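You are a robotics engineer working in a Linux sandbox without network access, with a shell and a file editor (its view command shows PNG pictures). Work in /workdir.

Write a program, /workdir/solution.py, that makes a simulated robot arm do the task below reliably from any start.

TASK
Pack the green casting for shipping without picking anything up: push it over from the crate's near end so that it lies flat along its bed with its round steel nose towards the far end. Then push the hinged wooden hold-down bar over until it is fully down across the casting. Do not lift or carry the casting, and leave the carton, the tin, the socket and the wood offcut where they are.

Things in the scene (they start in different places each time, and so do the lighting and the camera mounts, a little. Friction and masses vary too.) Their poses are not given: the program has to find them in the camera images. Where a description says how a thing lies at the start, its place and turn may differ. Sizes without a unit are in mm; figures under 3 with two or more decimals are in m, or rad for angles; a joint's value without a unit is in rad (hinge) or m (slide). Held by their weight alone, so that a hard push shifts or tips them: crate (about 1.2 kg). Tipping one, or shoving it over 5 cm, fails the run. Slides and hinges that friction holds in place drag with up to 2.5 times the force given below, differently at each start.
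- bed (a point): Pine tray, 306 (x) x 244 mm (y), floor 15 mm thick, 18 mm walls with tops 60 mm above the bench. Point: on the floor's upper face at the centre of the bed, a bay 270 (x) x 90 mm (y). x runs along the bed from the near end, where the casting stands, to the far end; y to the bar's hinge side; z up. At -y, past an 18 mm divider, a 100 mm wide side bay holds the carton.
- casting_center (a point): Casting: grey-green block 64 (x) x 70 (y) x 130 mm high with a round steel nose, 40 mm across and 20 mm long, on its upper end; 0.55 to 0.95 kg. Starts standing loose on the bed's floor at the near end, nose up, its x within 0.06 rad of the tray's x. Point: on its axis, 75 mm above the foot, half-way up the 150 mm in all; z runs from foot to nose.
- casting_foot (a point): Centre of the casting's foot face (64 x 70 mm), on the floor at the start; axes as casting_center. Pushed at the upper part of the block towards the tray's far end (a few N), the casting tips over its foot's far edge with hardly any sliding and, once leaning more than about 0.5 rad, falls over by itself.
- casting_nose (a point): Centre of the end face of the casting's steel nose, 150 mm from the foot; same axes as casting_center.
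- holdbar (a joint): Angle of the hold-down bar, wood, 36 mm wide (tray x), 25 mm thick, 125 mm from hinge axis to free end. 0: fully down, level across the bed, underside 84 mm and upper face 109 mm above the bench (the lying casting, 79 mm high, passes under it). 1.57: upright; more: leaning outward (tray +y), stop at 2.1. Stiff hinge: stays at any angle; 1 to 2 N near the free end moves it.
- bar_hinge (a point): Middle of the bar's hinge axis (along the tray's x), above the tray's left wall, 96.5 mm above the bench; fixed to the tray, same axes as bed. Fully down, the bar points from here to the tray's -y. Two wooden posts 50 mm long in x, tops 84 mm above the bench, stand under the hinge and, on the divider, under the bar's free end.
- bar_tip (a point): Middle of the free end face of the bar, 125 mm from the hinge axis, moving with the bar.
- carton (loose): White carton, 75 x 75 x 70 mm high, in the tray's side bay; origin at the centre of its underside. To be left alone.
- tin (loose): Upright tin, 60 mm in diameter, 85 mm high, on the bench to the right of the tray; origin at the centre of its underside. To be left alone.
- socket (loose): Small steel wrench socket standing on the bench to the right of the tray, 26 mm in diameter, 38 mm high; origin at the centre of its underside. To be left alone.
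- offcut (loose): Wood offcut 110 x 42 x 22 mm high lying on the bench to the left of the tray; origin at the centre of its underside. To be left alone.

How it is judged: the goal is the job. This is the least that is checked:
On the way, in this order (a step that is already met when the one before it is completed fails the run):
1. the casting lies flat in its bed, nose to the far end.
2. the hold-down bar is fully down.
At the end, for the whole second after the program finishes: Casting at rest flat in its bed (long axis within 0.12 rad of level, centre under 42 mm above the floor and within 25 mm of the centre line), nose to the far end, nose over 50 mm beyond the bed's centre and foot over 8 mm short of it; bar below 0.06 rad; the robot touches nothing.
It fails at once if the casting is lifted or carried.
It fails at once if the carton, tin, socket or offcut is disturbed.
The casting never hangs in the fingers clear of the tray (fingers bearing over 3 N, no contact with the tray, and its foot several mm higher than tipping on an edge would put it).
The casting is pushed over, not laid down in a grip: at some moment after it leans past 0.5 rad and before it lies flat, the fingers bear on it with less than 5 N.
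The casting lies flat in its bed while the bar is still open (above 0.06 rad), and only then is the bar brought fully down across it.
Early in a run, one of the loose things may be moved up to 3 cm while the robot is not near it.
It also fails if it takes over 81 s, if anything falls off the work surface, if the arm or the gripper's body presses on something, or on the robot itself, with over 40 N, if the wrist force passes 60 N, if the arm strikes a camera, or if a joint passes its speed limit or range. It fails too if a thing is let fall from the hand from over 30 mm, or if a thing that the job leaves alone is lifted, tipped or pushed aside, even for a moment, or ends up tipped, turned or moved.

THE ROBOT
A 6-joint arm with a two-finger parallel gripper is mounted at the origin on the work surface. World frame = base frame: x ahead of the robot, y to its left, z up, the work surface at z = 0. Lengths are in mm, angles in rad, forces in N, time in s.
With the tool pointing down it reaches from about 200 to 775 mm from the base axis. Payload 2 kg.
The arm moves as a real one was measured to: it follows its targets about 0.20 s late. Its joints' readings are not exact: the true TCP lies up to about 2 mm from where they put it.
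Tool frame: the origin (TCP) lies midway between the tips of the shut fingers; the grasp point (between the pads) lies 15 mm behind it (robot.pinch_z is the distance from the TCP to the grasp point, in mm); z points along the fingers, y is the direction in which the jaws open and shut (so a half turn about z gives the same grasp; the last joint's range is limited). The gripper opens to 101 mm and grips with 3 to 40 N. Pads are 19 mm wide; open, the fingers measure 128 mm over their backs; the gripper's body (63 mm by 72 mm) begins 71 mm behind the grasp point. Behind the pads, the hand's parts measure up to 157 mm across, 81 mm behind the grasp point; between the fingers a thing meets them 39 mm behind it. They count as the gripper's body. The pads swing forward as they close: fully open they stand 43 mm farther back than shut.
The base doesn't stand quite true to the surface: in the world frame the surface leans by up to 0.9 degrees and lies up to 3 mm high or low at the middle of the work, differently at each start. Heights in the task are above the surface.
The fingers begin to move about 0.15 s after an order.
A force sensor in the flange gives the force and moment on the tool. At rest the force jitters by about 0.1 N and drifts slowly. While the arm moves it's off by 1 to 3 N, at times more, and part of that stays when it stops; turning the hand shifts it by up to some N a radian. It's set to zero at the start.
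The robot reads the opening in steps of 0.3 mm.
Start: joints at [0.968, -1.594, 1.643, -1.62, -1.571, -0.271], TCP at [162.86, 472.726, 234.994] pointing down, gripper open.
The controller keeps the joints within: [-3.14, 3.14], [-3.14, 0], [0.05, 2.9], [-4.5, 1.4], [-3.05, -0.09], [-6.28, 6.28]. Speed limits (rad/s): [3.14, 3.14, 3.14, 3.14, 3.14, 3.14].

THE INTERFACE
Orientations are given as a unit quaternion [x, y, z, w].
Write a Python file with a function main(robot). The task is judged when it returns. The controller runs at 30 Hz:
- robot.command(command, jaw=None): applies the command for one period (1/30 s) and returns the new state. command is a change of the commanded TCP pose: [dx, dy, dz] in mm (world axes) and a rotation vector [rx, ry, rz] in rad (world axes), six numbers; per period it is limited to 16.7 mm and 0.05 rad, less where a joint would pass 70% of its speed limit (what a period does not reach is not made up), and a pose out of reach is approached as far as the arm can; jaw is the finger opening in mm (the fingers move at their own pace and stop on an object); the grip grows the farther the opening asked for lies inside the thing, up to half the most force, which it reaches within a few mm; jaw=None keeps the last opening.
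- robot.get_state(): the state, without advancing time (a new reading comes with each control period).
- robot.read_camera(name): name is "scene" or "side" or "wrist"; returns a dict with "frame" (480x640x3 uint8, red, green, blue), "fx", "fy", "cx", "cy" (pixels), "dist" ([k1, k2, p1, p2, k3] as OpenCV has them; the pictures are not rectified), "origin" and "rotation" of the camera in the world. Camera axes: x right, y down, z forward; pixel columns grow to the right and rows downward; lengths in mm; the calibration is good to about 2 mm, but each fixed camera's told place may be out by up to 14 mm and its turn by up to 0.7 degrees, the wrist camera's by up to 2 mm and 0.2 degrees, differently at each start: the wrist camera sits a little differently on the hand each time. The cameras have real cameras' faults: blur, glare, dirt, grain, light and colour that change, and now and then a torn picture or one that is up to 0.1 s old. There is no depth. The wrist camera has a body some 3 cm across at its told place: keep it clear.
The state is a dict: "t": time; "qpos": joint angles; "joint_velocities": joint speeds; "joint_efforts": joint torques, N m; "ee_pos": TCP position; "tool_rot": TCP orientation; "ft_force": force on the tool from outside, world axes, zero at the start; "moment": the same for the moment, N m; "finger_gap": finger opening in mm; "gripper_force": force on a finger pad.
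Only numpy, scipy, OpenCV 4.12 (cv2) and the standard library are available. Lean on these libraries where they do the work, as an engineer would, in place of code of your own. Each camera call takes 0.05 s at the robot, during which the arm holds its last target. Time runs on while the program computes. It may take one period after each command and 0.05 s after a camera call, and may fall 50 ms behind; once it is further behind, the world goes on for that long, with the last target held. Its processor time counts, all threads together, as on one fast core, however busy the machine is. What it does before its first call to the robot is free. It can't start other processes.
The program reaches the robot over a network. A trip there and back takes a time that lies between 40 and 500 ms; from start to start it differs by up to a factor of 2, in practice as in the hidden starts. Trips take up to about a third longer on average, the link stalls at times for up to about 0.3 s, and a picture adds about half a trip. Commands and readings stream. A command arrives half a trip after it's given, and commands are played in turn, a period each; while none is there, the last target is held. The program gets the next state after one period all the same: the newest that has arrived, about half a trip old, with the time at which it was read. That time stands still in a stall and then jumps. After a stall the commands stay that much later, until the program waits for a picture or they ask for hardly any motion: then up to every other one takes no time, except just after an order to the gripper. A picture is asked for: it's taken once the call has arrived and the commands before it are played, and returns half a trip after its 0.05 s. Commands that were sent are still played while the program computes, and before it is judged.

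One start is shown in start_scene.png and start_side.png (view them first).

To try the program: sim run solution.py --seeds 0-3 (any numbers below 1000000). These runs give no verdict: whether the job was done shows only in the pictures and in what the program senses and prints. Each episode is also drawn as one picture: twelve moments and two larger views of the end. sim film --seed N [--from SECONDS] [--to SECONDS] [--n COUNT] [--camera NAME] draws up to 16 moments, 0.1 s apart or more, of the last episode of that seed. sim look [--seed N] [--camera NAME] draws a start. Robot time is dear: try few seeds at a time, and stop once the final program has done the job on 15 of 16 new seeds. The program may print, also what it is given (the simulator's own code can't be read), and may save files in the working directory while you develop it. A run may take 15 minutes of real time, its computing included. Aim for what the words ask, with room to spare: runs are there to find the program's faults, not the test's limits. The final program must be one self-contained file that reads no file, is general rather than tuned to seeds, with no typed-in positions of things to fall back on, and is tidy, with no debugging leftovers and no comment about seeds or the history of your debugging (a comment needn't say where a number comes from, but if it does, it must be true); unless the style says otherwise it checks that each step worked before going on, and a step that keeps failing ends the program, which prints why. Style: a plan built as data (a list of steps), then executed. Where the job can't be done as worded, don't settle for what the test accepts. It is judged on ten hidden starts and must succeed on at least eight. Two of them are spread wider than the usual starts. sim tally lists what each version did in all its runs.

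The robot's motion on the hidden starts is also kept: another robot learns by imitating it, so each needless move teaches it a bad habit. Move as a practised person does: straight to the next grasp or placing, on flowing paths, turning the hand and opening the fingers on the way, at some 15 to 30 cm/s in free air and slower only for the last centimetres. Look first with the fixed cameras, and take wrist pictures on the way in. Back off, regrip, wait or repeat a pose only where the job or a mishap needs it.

View /workdir/start_scene.png

View /workdir/start_side.png

```bash
cd /workdir; ls -la; sim --help; sim run --help; sim look --help; sim film --help; nproc; python3 -c "import sys;print(sys.version)"; python3 -c "import matplotlib"
```

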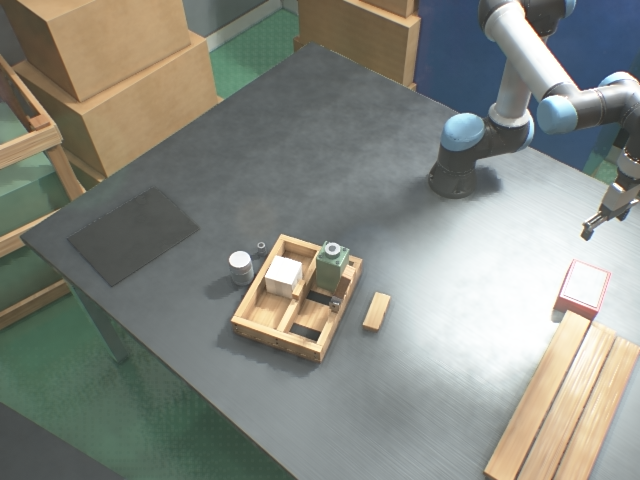

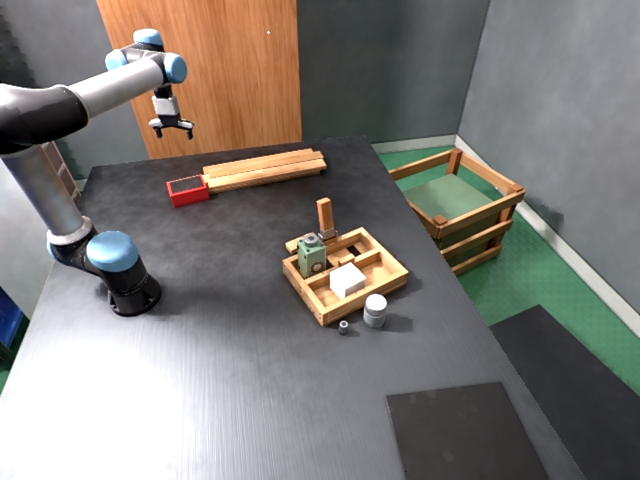

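```text
total 684
drwxr-xr-x  3 agent agent   4096 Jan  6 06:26 .
drwxr-xr-x 23 root  root    4096 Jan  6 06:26 ..
drwxr-xr-x  2 agent agent   4096 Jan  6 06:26 pics
-rw-r--r--  1 agent agent 354459 Jan  1  1970 start_scene.png
-rw-r--r--  1 agent agent 330300 Jan  1  1970 start_side.png
usage: sim [-h] {run,look,film,tally} ...

positional arguments:
  {run,look,film,tally}

options:
  -h, --help            show this help message and exit
usage: sim run [-h] [--seeds SEEDS] [--film] program

positional arguments:
  program

options:
  -h, --help     show this help message and exit
  --seeds SEEDS
  --film
usage: sim look [-h] [--seed SEED] [--camera CAMERA]

options:
  -h, --help       show this help message and exit
  --seed SEED
  --camera CAMERA
usage: sim film [-h] [--seed SEED] [--from START] [--to STOP] [--n N]
                [--camera CAMERA]

options:
  -h, --help       show this help message and exit
  --seed SEED
  --from START
  --to STOP
  --n N
  --camera CAMERA
4
3.13.15 (main, Aug  5 2026, 12:25:43) [GCC 15.3.0]
Traceback (most recent call last):
  File "<string>", line 1, in <module>
    import matplotlib
ModuleNotFoundError: No module named 'matplotlib'
```

```bash
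cd /workdir; python3 -c "
import cv2,numpy as np
a=cv2.imread('start_scene.png')[210:380,210:410];b=cv2.imread('start_side.png')[180:350,250:450]
cv2.imwrite('z.png',cv2.resize(np.hstack([a,b]),None,fx=4.5,fy=4.5,interpolation=cv2.INTER_CUBIC))"; sim look --seed 1; sim look --seed 1 --camera wrist; ls pics
```

View /workdir/z.png

```text
picture: /workdir/pics/look_1.png
picture: /workdir/pics/look_2.png
look_1.png
look_2.png
```

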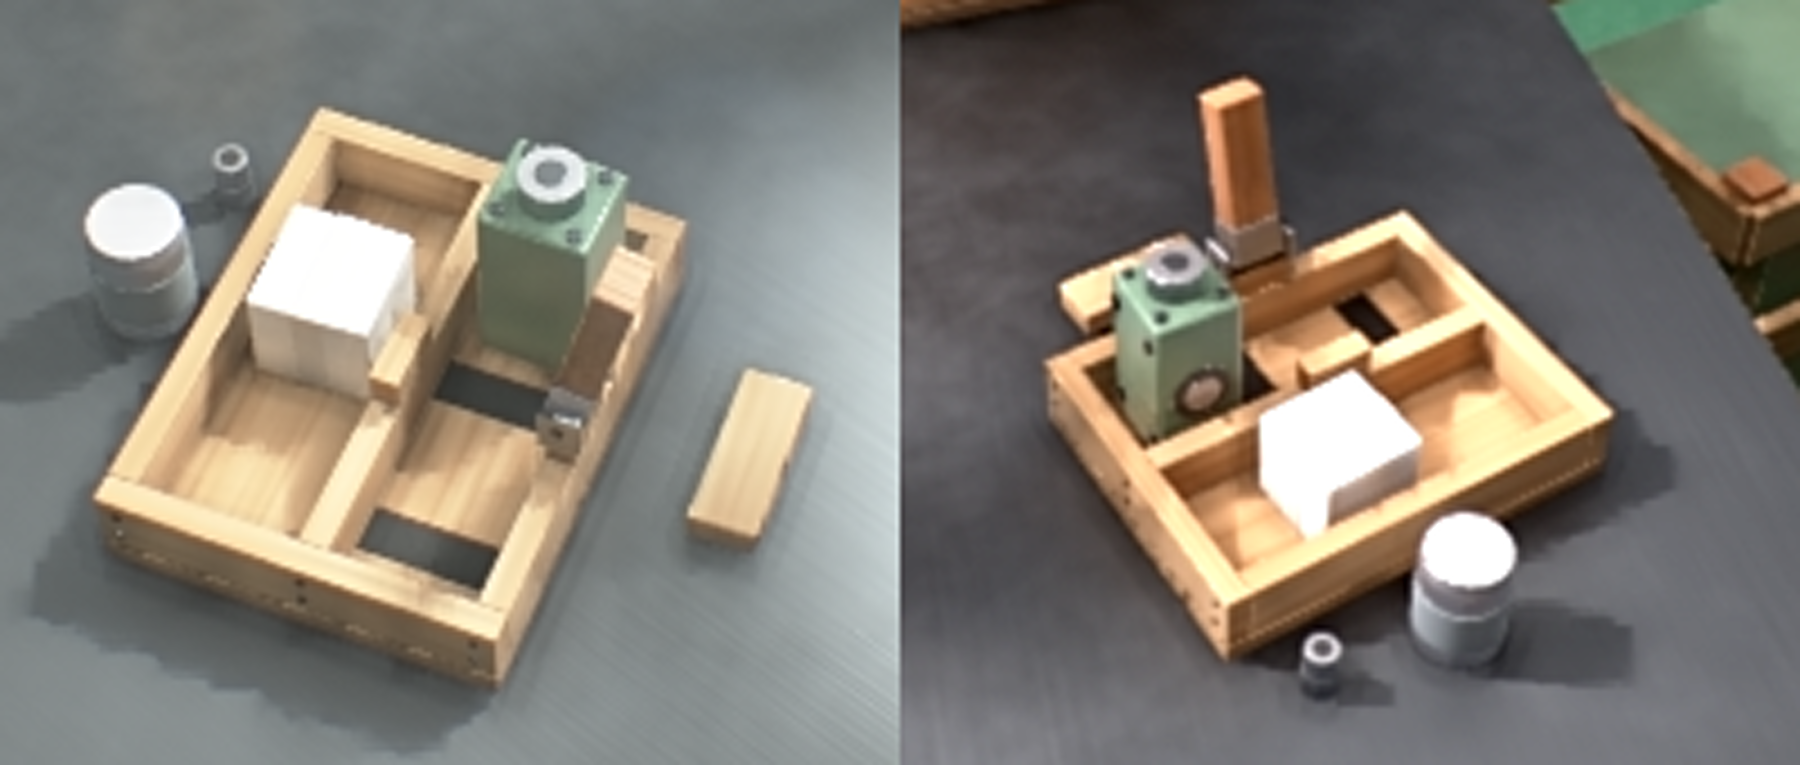

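View /workdir/pics/look_1.png

View /workdir/pics/look_2.png

```bash
cd /workdir; mkdir -p data; cat > cap.py <<'E'
import pickle,time,numpy as np,os
def main(robot):
    s=robot.get_state()
    d={n:robot.read_camera(n) for n in ("scene","side","wrist")}
    d['state']=s
    k=len(os.listdir('/workdir/data'))
    pickle.dump(d,open('/workdir/data/c_%d.pkl'%int(abs(d['scene']['origin'][0])*1000),'wb'))
    np.set_printoptions(precision=3,suppress=True)
    print(int(abs(d['scene']['origin'][0])*1000), s, robot.get_state()['t'], robot.pinch_z, [a for a in dir(robot) if a[0]!='_'])
    for n in ("scene","side","wrist"): print(n,{k:v for k,v in d[n].items() if k!='frame'})
E
sim run cap.py --seeds 0-3; ls data
```

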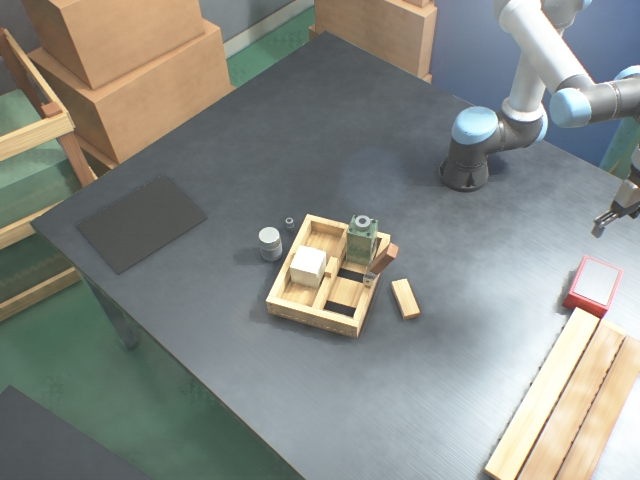

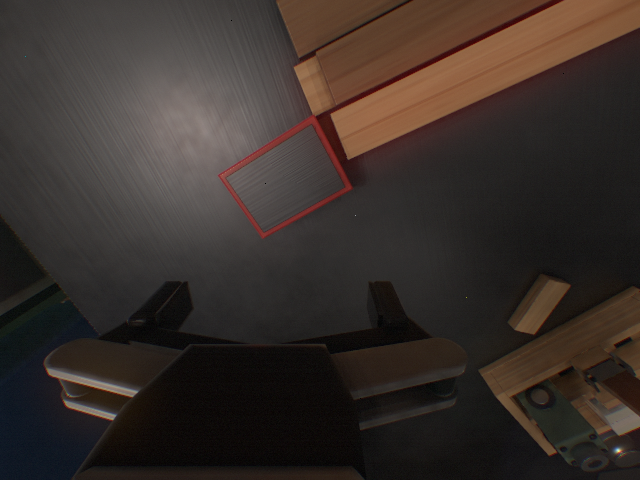

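```text
seed 0: ran (2.93 s)
  peaks (forces smoothed over 0.04 s; joint_speed as a share of its limit): {'wrist_N': 0.03, 'joint_speed': 0.0}
  printed:
    1262755 {'t': 0.0, 'qpos': array([ 0.968, -1.594,  1.643, -1.62 , -1.571, -0.271]), 'joint_velocities': array([ 0.   , -0.   , -0.001, -0.001, -0.001, -0.   ]), 'joint_efforts': array([  0.019, -21.707, -22.481,  -2.412,  -0.014,   0.012]), 'ee_pos': array([162.862, 472.721, 234.988]), 'tool_rot': array([ 0.814,  0.581, -0.   ,  0.   ]), 'ft_force': array([0., 0., 0.]), 'moment': array([-0., -0.,  0.]), 'gripper_force': 0.0, 'finger_gap': 100.80600000000001} 1.45 15.0 ['Unreachable', 'command', 'get_state', 'pinch_z', 'read_camera']
    scene {'fx': 600.9, 'fy': 600.9, 'cx': 331.6, 'cy': 251.7, 'dist': array([0.03, 0.  , 0.  , 0.  , 0.  ]), 'origin': array([1262.755,  552.87 , 1365.008]), 'rotation': array([ 0.395,  0.861, -0.286, -0.143])}
    side {'fx': 391.42, 'fy': 390.97, 'cx': 319.06, 'cy': 238.53, 'dist': array([-0.055,  0.061,  0.   ,  0.001, -0.021]), 'origin': array([ 395.602, -882.512,  914.624]), 'rotation': array([ 0.908, -0.095,  0.032, -0.408])}
    wrist {'fx': 268.5133333333333, 'fy': 268.5133333333333, 'cx': 319.5, 'cy': 239.5, 'dist': array([0., 0., 0., 0., 0.]), 'origin': array([213.721, 549.354, 408.604]), 'rotation': array([ 0.966, -0.162, -0.033,  0.197])}
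seed 1: ran (2.44 s)
  peaks (forces smoothed over 0.04 s; joint_speed as a share of its limit): {'wrist_N': 0.02, 'joint_speed': 0.0}
  printed:
    1266725 {'t': 0.0, 'qpos': array([ 0.968, -1.594,  1.643, -1.62 , -1.571, -0.271]), 'joint_velocities': array([-0.   ,  0.   , -0.   , -0.001,  0.001,  0.001]), 'joint_efforts': array([ -0.31 , -21.143, -22.505,  -2.433,   0.012,   0.029]), 'ee_pos': array([162.859, 472.727, 234.994]), 'tool_rot': array([0.814, 0.581, 0.   , 0.   ]), 'ft_force': array([0., 0., 0.]), 'moment': array([0.005, 0.003, 0.002]), 'gripper_force': 0.0, 'finger_gap': 100.80600000000001} 1.0083 15.0 ['Unreachable', 'command', 'get_state', 'pinch_z', 'read_camera']
    scene {'fx': 600.9, 'fy': 600.9, 'cx': 331.6, 'cy': 251.7, 'dist': array([0.03, 0.  , 0.  , 0.  , 0.  ]), 'origin': array([1266.726,  588.438, 1341.049]), 'rotation': array([ 0.386,  0.865, -0.293, -0.129])}
    side {'fx': 391.42, 'fy': 390.97, 'cx': 319.06, 'cy': 238.53, 'dist': array([-0.055,  0.061,  0.   ,  0.001, -0.021]), 'origin': array([ 423.454, -877.49 ,  918.086]), 'rotation': array([ 0.91 , -0.078,  0.023, -0.407])}
    wrist {'fx': 268.5133333333333, 'fy': 268.5133333333333, 'cx': 319.5, 'cy': 239.5, 'dist': array([0., 0., 0., 0., 0.]), 'origin': array([213.721, 549.353, 408.602]), 'rotation': array([ 0.966, -0.162, -0.033,  0.197])}
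seed 2: ran (2.28 s)
  peaks (forces smoothed over 0.04 s; joint_speed as a share of its limit): {'wrist_N': 0.02, 'joint_speed': 0.0}
  printed:
    1228789 {'t': 0.0, 'qpos': array([ 0.968, -1.594,  1.643, -1.62 , -1.571, -0.271]), 'joint_velocities': array([-0.   , -0.   ,  0.   ,  0.001,  0.   , -0.001]), 'joint_efforts': array([  0.099, -21.915, -22.473,  -2.407,  -0.009,  -0.022]), 'ee_pos': array([162.854, 472.723, 234.988]), 'tool_rot': array([ 0.814,  0.581, -0.   ,  0.   ]), 'ft_force': array([0., 0., 0.]), 'moment': array([-0.   ,  0.001,  0.   ]), 'gripper_force': 0.0, 'finger_gap': 100.80600000000001} 0.8833 15.0 ['Unreachable', 'command', 'get_state', 'pinch_z', 'read_camera']
    scene {'fx': 600.9, 'fy': 600.9, 'cx': 331.6, 'cy': 251.7, 'dist': array([0.03, 0.  , 0.  , 0.  , 0.  ]), 'origin': array([1228.79 ,  582.899, 1351.837]), 'rotation': array([ 0.375,  0.872, -0.284, -0.136])}
    side {'fx': 391.42, 'fy': 390.97, 'cx': 319.06, 'cy': 238.53, 'dist': array([-0.055,  0.061,  0.   ,  0.001, -0.021]), 'origin': array([ 396.845, -871.984,  915.574]), 'rotation': array([ 0.905, -0.071,  0.047, -0.417])}
    wrist {'fx': 268.5133333333333, 'fy': 268.5133333333333, 'cx': 319.5, 'cy': 239.5, 'dist': array([0., 0., 0., 0., 0.]), 'origin': array([213.721, 549.356, 408.599]), 'rotation': array([ 0.966, -0.162, -0.033,  0.197])}
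seed 3: ran (2.87 s)
  peaks (forces smoothed over 0.04 s; joint_speed as a share of its limit): {'wrist_N': 0.02, 'joint_speed': 0.0}
  printed:
    1232032 {'t': 0.0, 'qpos': array([ 0.968, -1.594,  1.643, -1.62 , -1.571, -0.271]), 'joint_velocities': array([-0.001,  0.   , -0.   ,  0.001, -0.   , -0.001]), 'joint_efforts': array([  0.396, -22.042, -22.473,  -2.368,   0.029,  -0.004]), 'ee_pos': array([162.855, 472.729, 234.994]), 'tool_rot': array([ 0.814,  0.581,  0.   , -0.   ]), 'ft_force': array([0., 0., 0.]), 'moment': array([-0.004,  0.001,  0.003]), 'gripper_force': 0.0, 'finger_gap': 100.80600000000001} 1.4083 15.0 ['Unreachable', 'command', 'get_state', 'pinch_z', 'read_camera']
    scene {'fx': 600.9, 'fy': 600.9, 'cx': 331.6, 'cy': 251.7, 'dist': array([0.03, 0.  , 0.  , 0.  , 0.  ]), 'origin': array([1232.032,  593.484, 1354.978]), 'rotation': array([ 0.381,  0.866, -0.298, -0.124])}
    side {'fx': 391.42, 'fy': 390.97, 'cx': 319.06, 'cy': 238.53, 'dist': array([-0.055,  0.061,  0.   ,  0.001, -0.021]), 'origin': array([ 398.264, -861.218,  908.943]), 'rotation': array([ 0.911, -0.063,  0.044, -0.405])}
    wrist {'fx': 268.5133333333333, 'fy': 268.5133333333333, 'cx': 319.5, 'cy': 239.5, 'dist': array([0., 0., 0., 0., 0.]), 'origin': array([213.721, 549.354, 408.603]), 'rotation': array([ 0.966, -0.162, -0.033,  0.197])}
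4 run
c_1228789.pkl
c_1232032.pkl
c_1262755.pkl
c_1266725.pkl
```

```bash
cd /workdir; for s in 4 5 6 7 8 9 10 11 12 13 14 15; do sim look --seed $s >/dev/null; sim look --seed $s --camera side; done >/dev/null; ls pics; python3 -c "
import cv2,numpy as np
ims=[cv2.imread('pics/look_%d.png'%i) for i in range(3,27)]
a=[i[170:410,180:480] for i in ims[0::2]];b=[i[140:380,200:500] for i in ims[1::2]]
g=lambda L:np.vstack([np.hstack(L[k:k+4]) for k in range(0,12,4)])
cv2.imwrite('z.png',cv2.resize(g(a),None,fx=1.5,fy=1.5,interpolation=cv2.INTER_CUBIC));cv2.imwrite('z2.png',cv2.resize(g(b),None,fx=1.5,fy=1.5,interpolation=cv2.INTER_CUBIC))"
```

View /workdir/z.png

View /workdir/z2.png

```text
look_1.png
look_10.png
look_11.png
look_12.png
look_13.png
look_14.png
look_15.png
look_16.png
look_17.png
look_18.png
look_19.png
look_2.png
look_20.png
look_21.png
look_22.png
look_23.png
look_24.png
look_25.png
look_26.png
look_3.png
look_4.png
look_5.png
look_6.png
look_7.png
look_8.png
look_9.png
```

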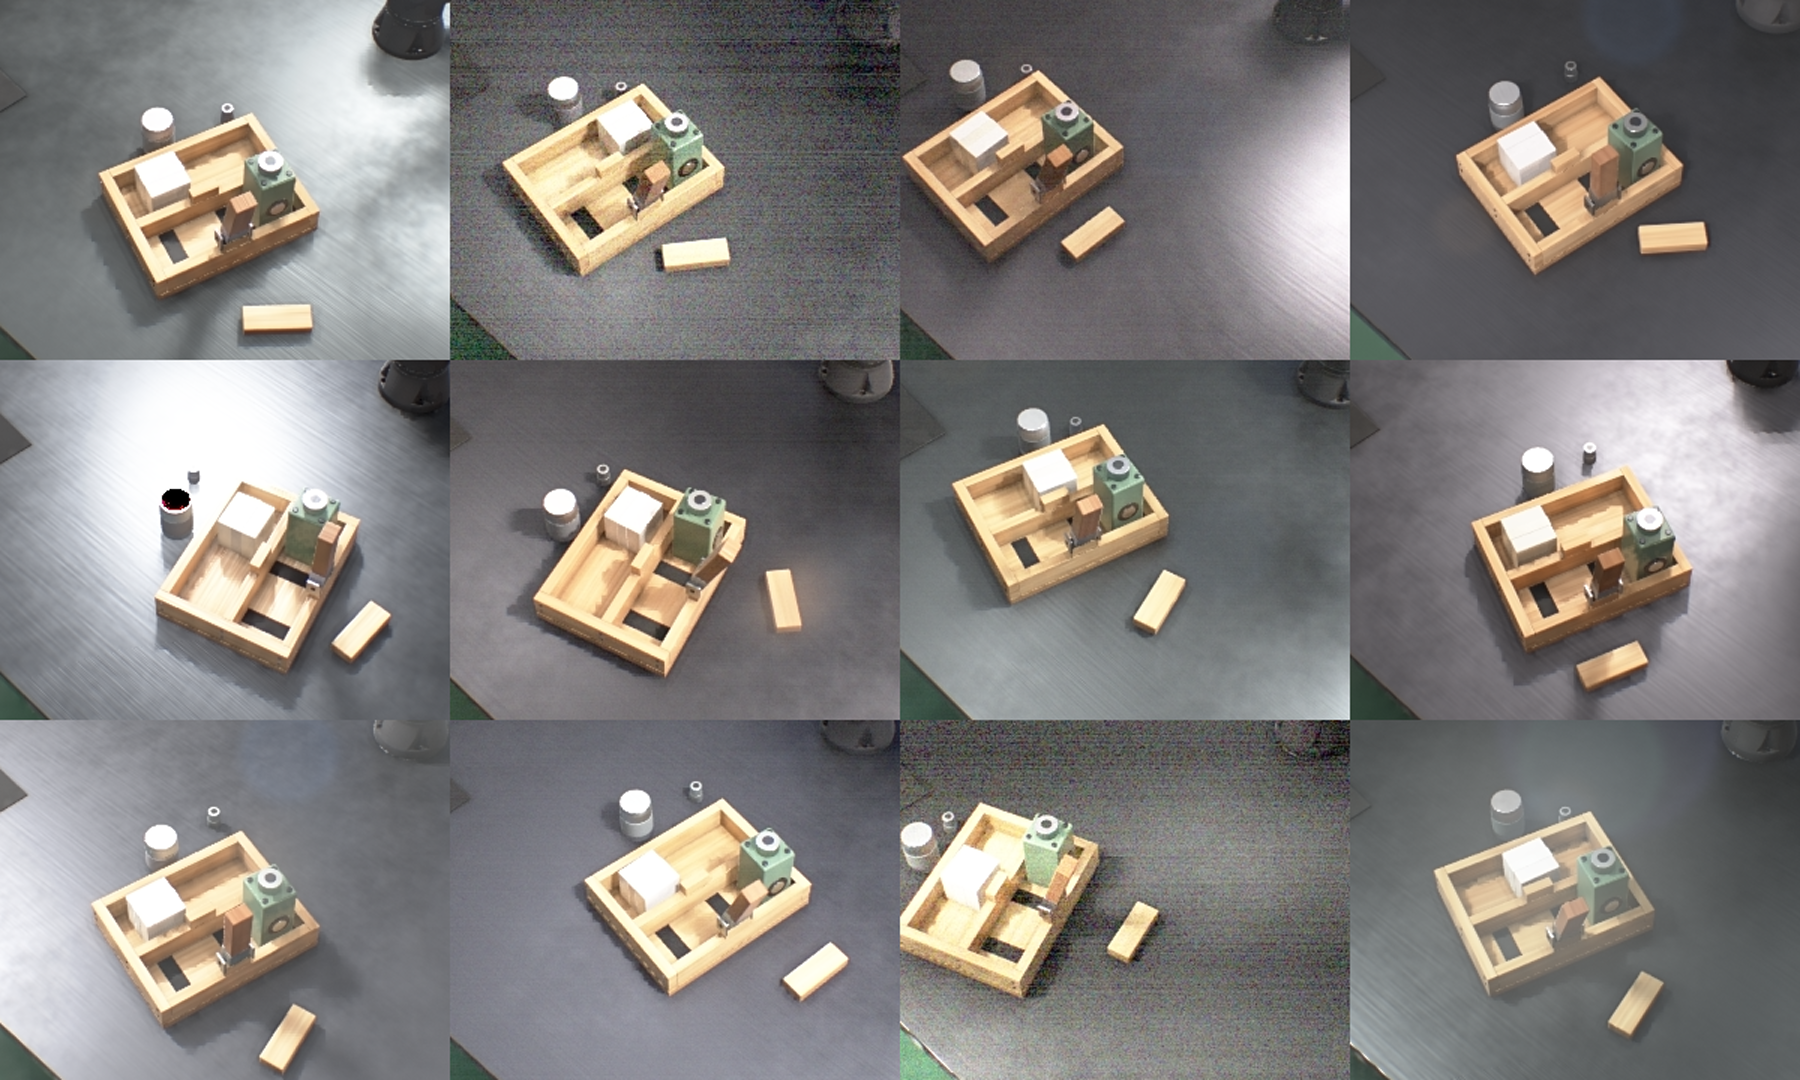

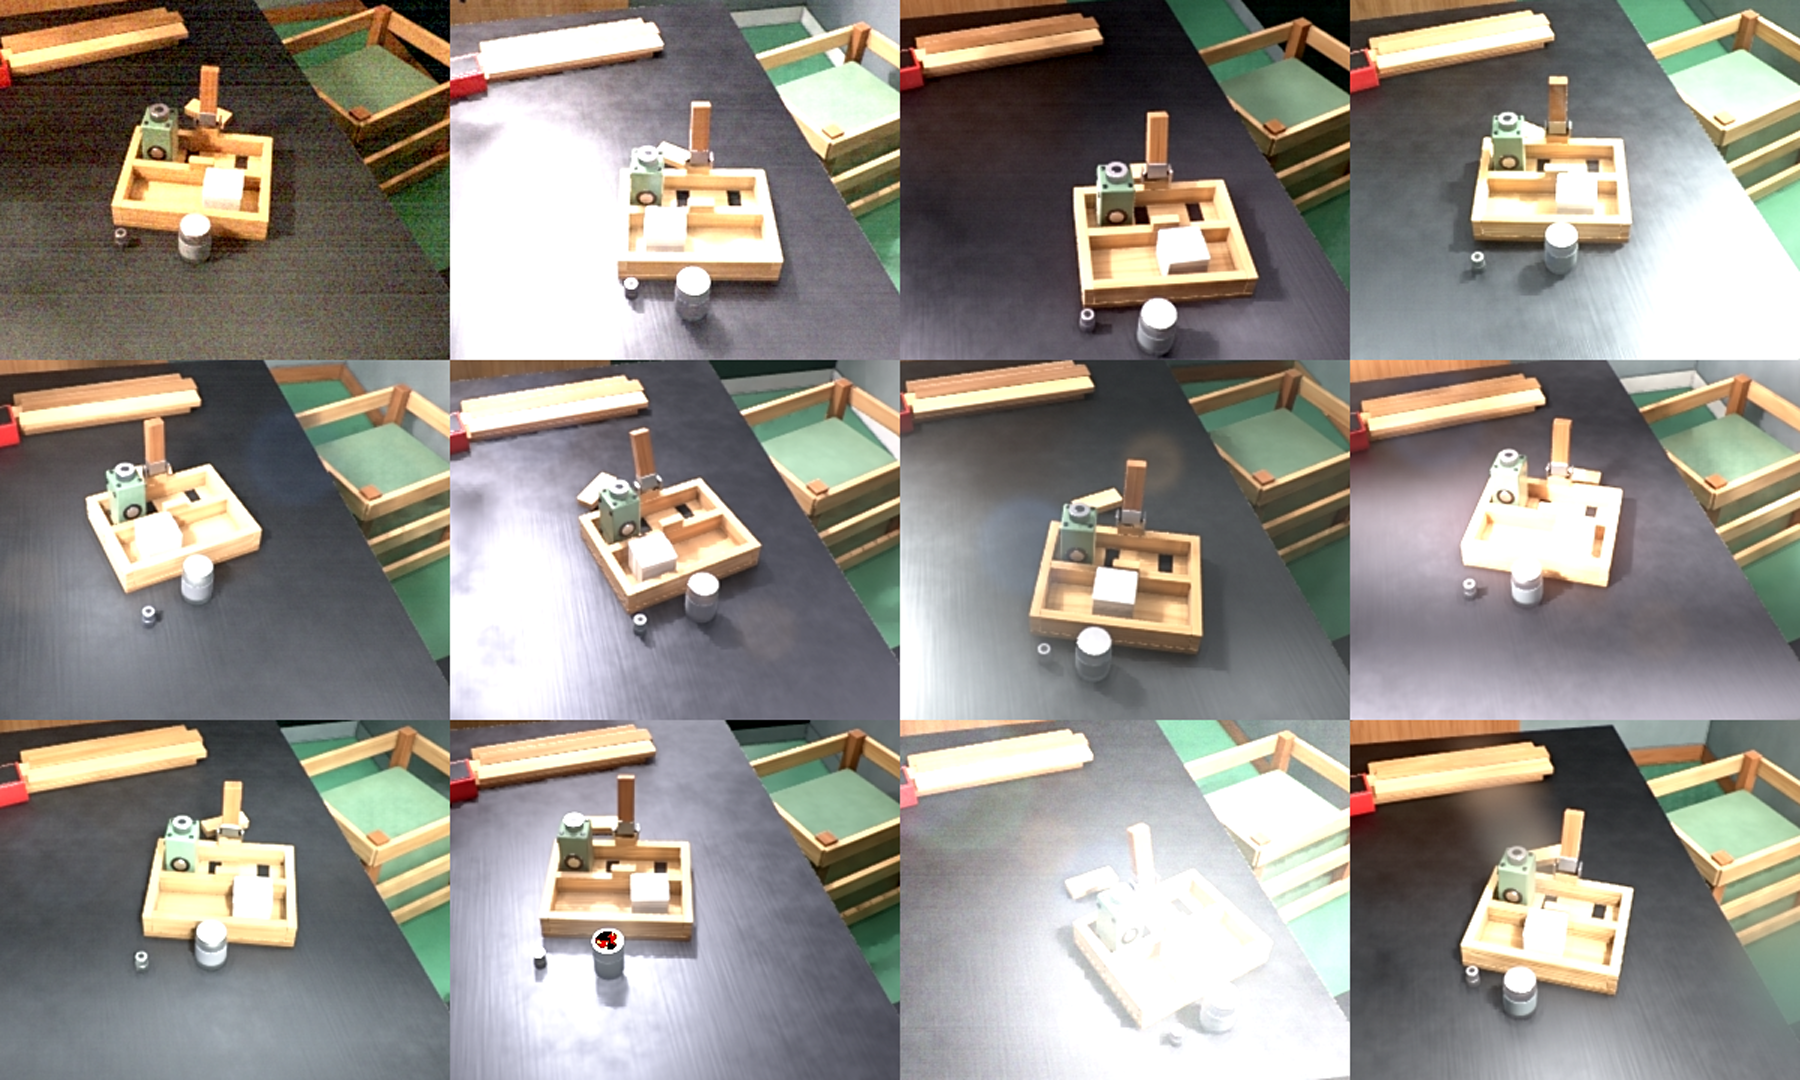

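```bash
cd /workdir; cat > v0.py <<'E'
import cv2, numpy as np
from scipy.spatial.transform import Rotation as Rot
class View:
    def __init__(s, shot):
        s.frame=shot['frame']; s.f=np.array([shot['fx'],shot['fy']]); s.c=np.array([shot['cx'],shot['cy']])
        s.dist=np.asarray(shot['dist']); s.origin=np.asarray(shot['origin'],float); s.rot=Rot.from_quat(shot['rotation']).as_matrix()
    def project(s,P):
        q=(P-s.origin)@s.rot
        z=np.maximum(q[...,2],1); x=q[...,0]/z; y=q[...,1]/z
        k1,k2,p1,p2,k3=s.dist; r=np.minimum(x*x+y*y,1.5); g=1+r*(k1+r*(k2+r*k3))
        return np.stack([x*g+2*p1*x*y+p2*(r+2*x*x), y*g+p1*(r+2*y*y)+2*p2*x*y],-1)*s.f+s.c
    def back(s,uv,z):
        K=np.array([[s.f[0],0,s.c[0]],[0,s.f[1],s.c[1]],[0,0,1]])
        n=cv2.undistortPoints(np.array(uv,float).reshape(-1,1,2),K,s.dist).reshape(-1,2)
        d=np.c_[n,np.ones(len(n))]@s.rot.T
        return s.origin+d*((z-s.origin[2])/d[:,2])[:,None]
def top(v,z,px=3.,c=(520,0),n=330):
    g=(np.arange(n)-(n-1)/2)*px
    X,Y=np.meshgrid(c[0]+g,c[1]+g)
    uv=v.project(np.stack([X,Y,X*0+z],-1)).astype(np.float32)
    return cv2.remap(v.frame,uv[...,0],uv[...,1],cv2.INTER_CUBIC)
E
python3 -c "
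from v0 import *
import pickle,glob
rows=[]
for n in ('scene','side'):
  rows.append(np.hstack([top(View(pickle.load(open(f,'rb'))[n]),60,1.25,(600,0),480) for f in sorted(glob.glob('data/c_*'))]))
cv2.imwrite('z.png',np.vstack(rows)[...,::-1])
"
```

View /workdir/z.png

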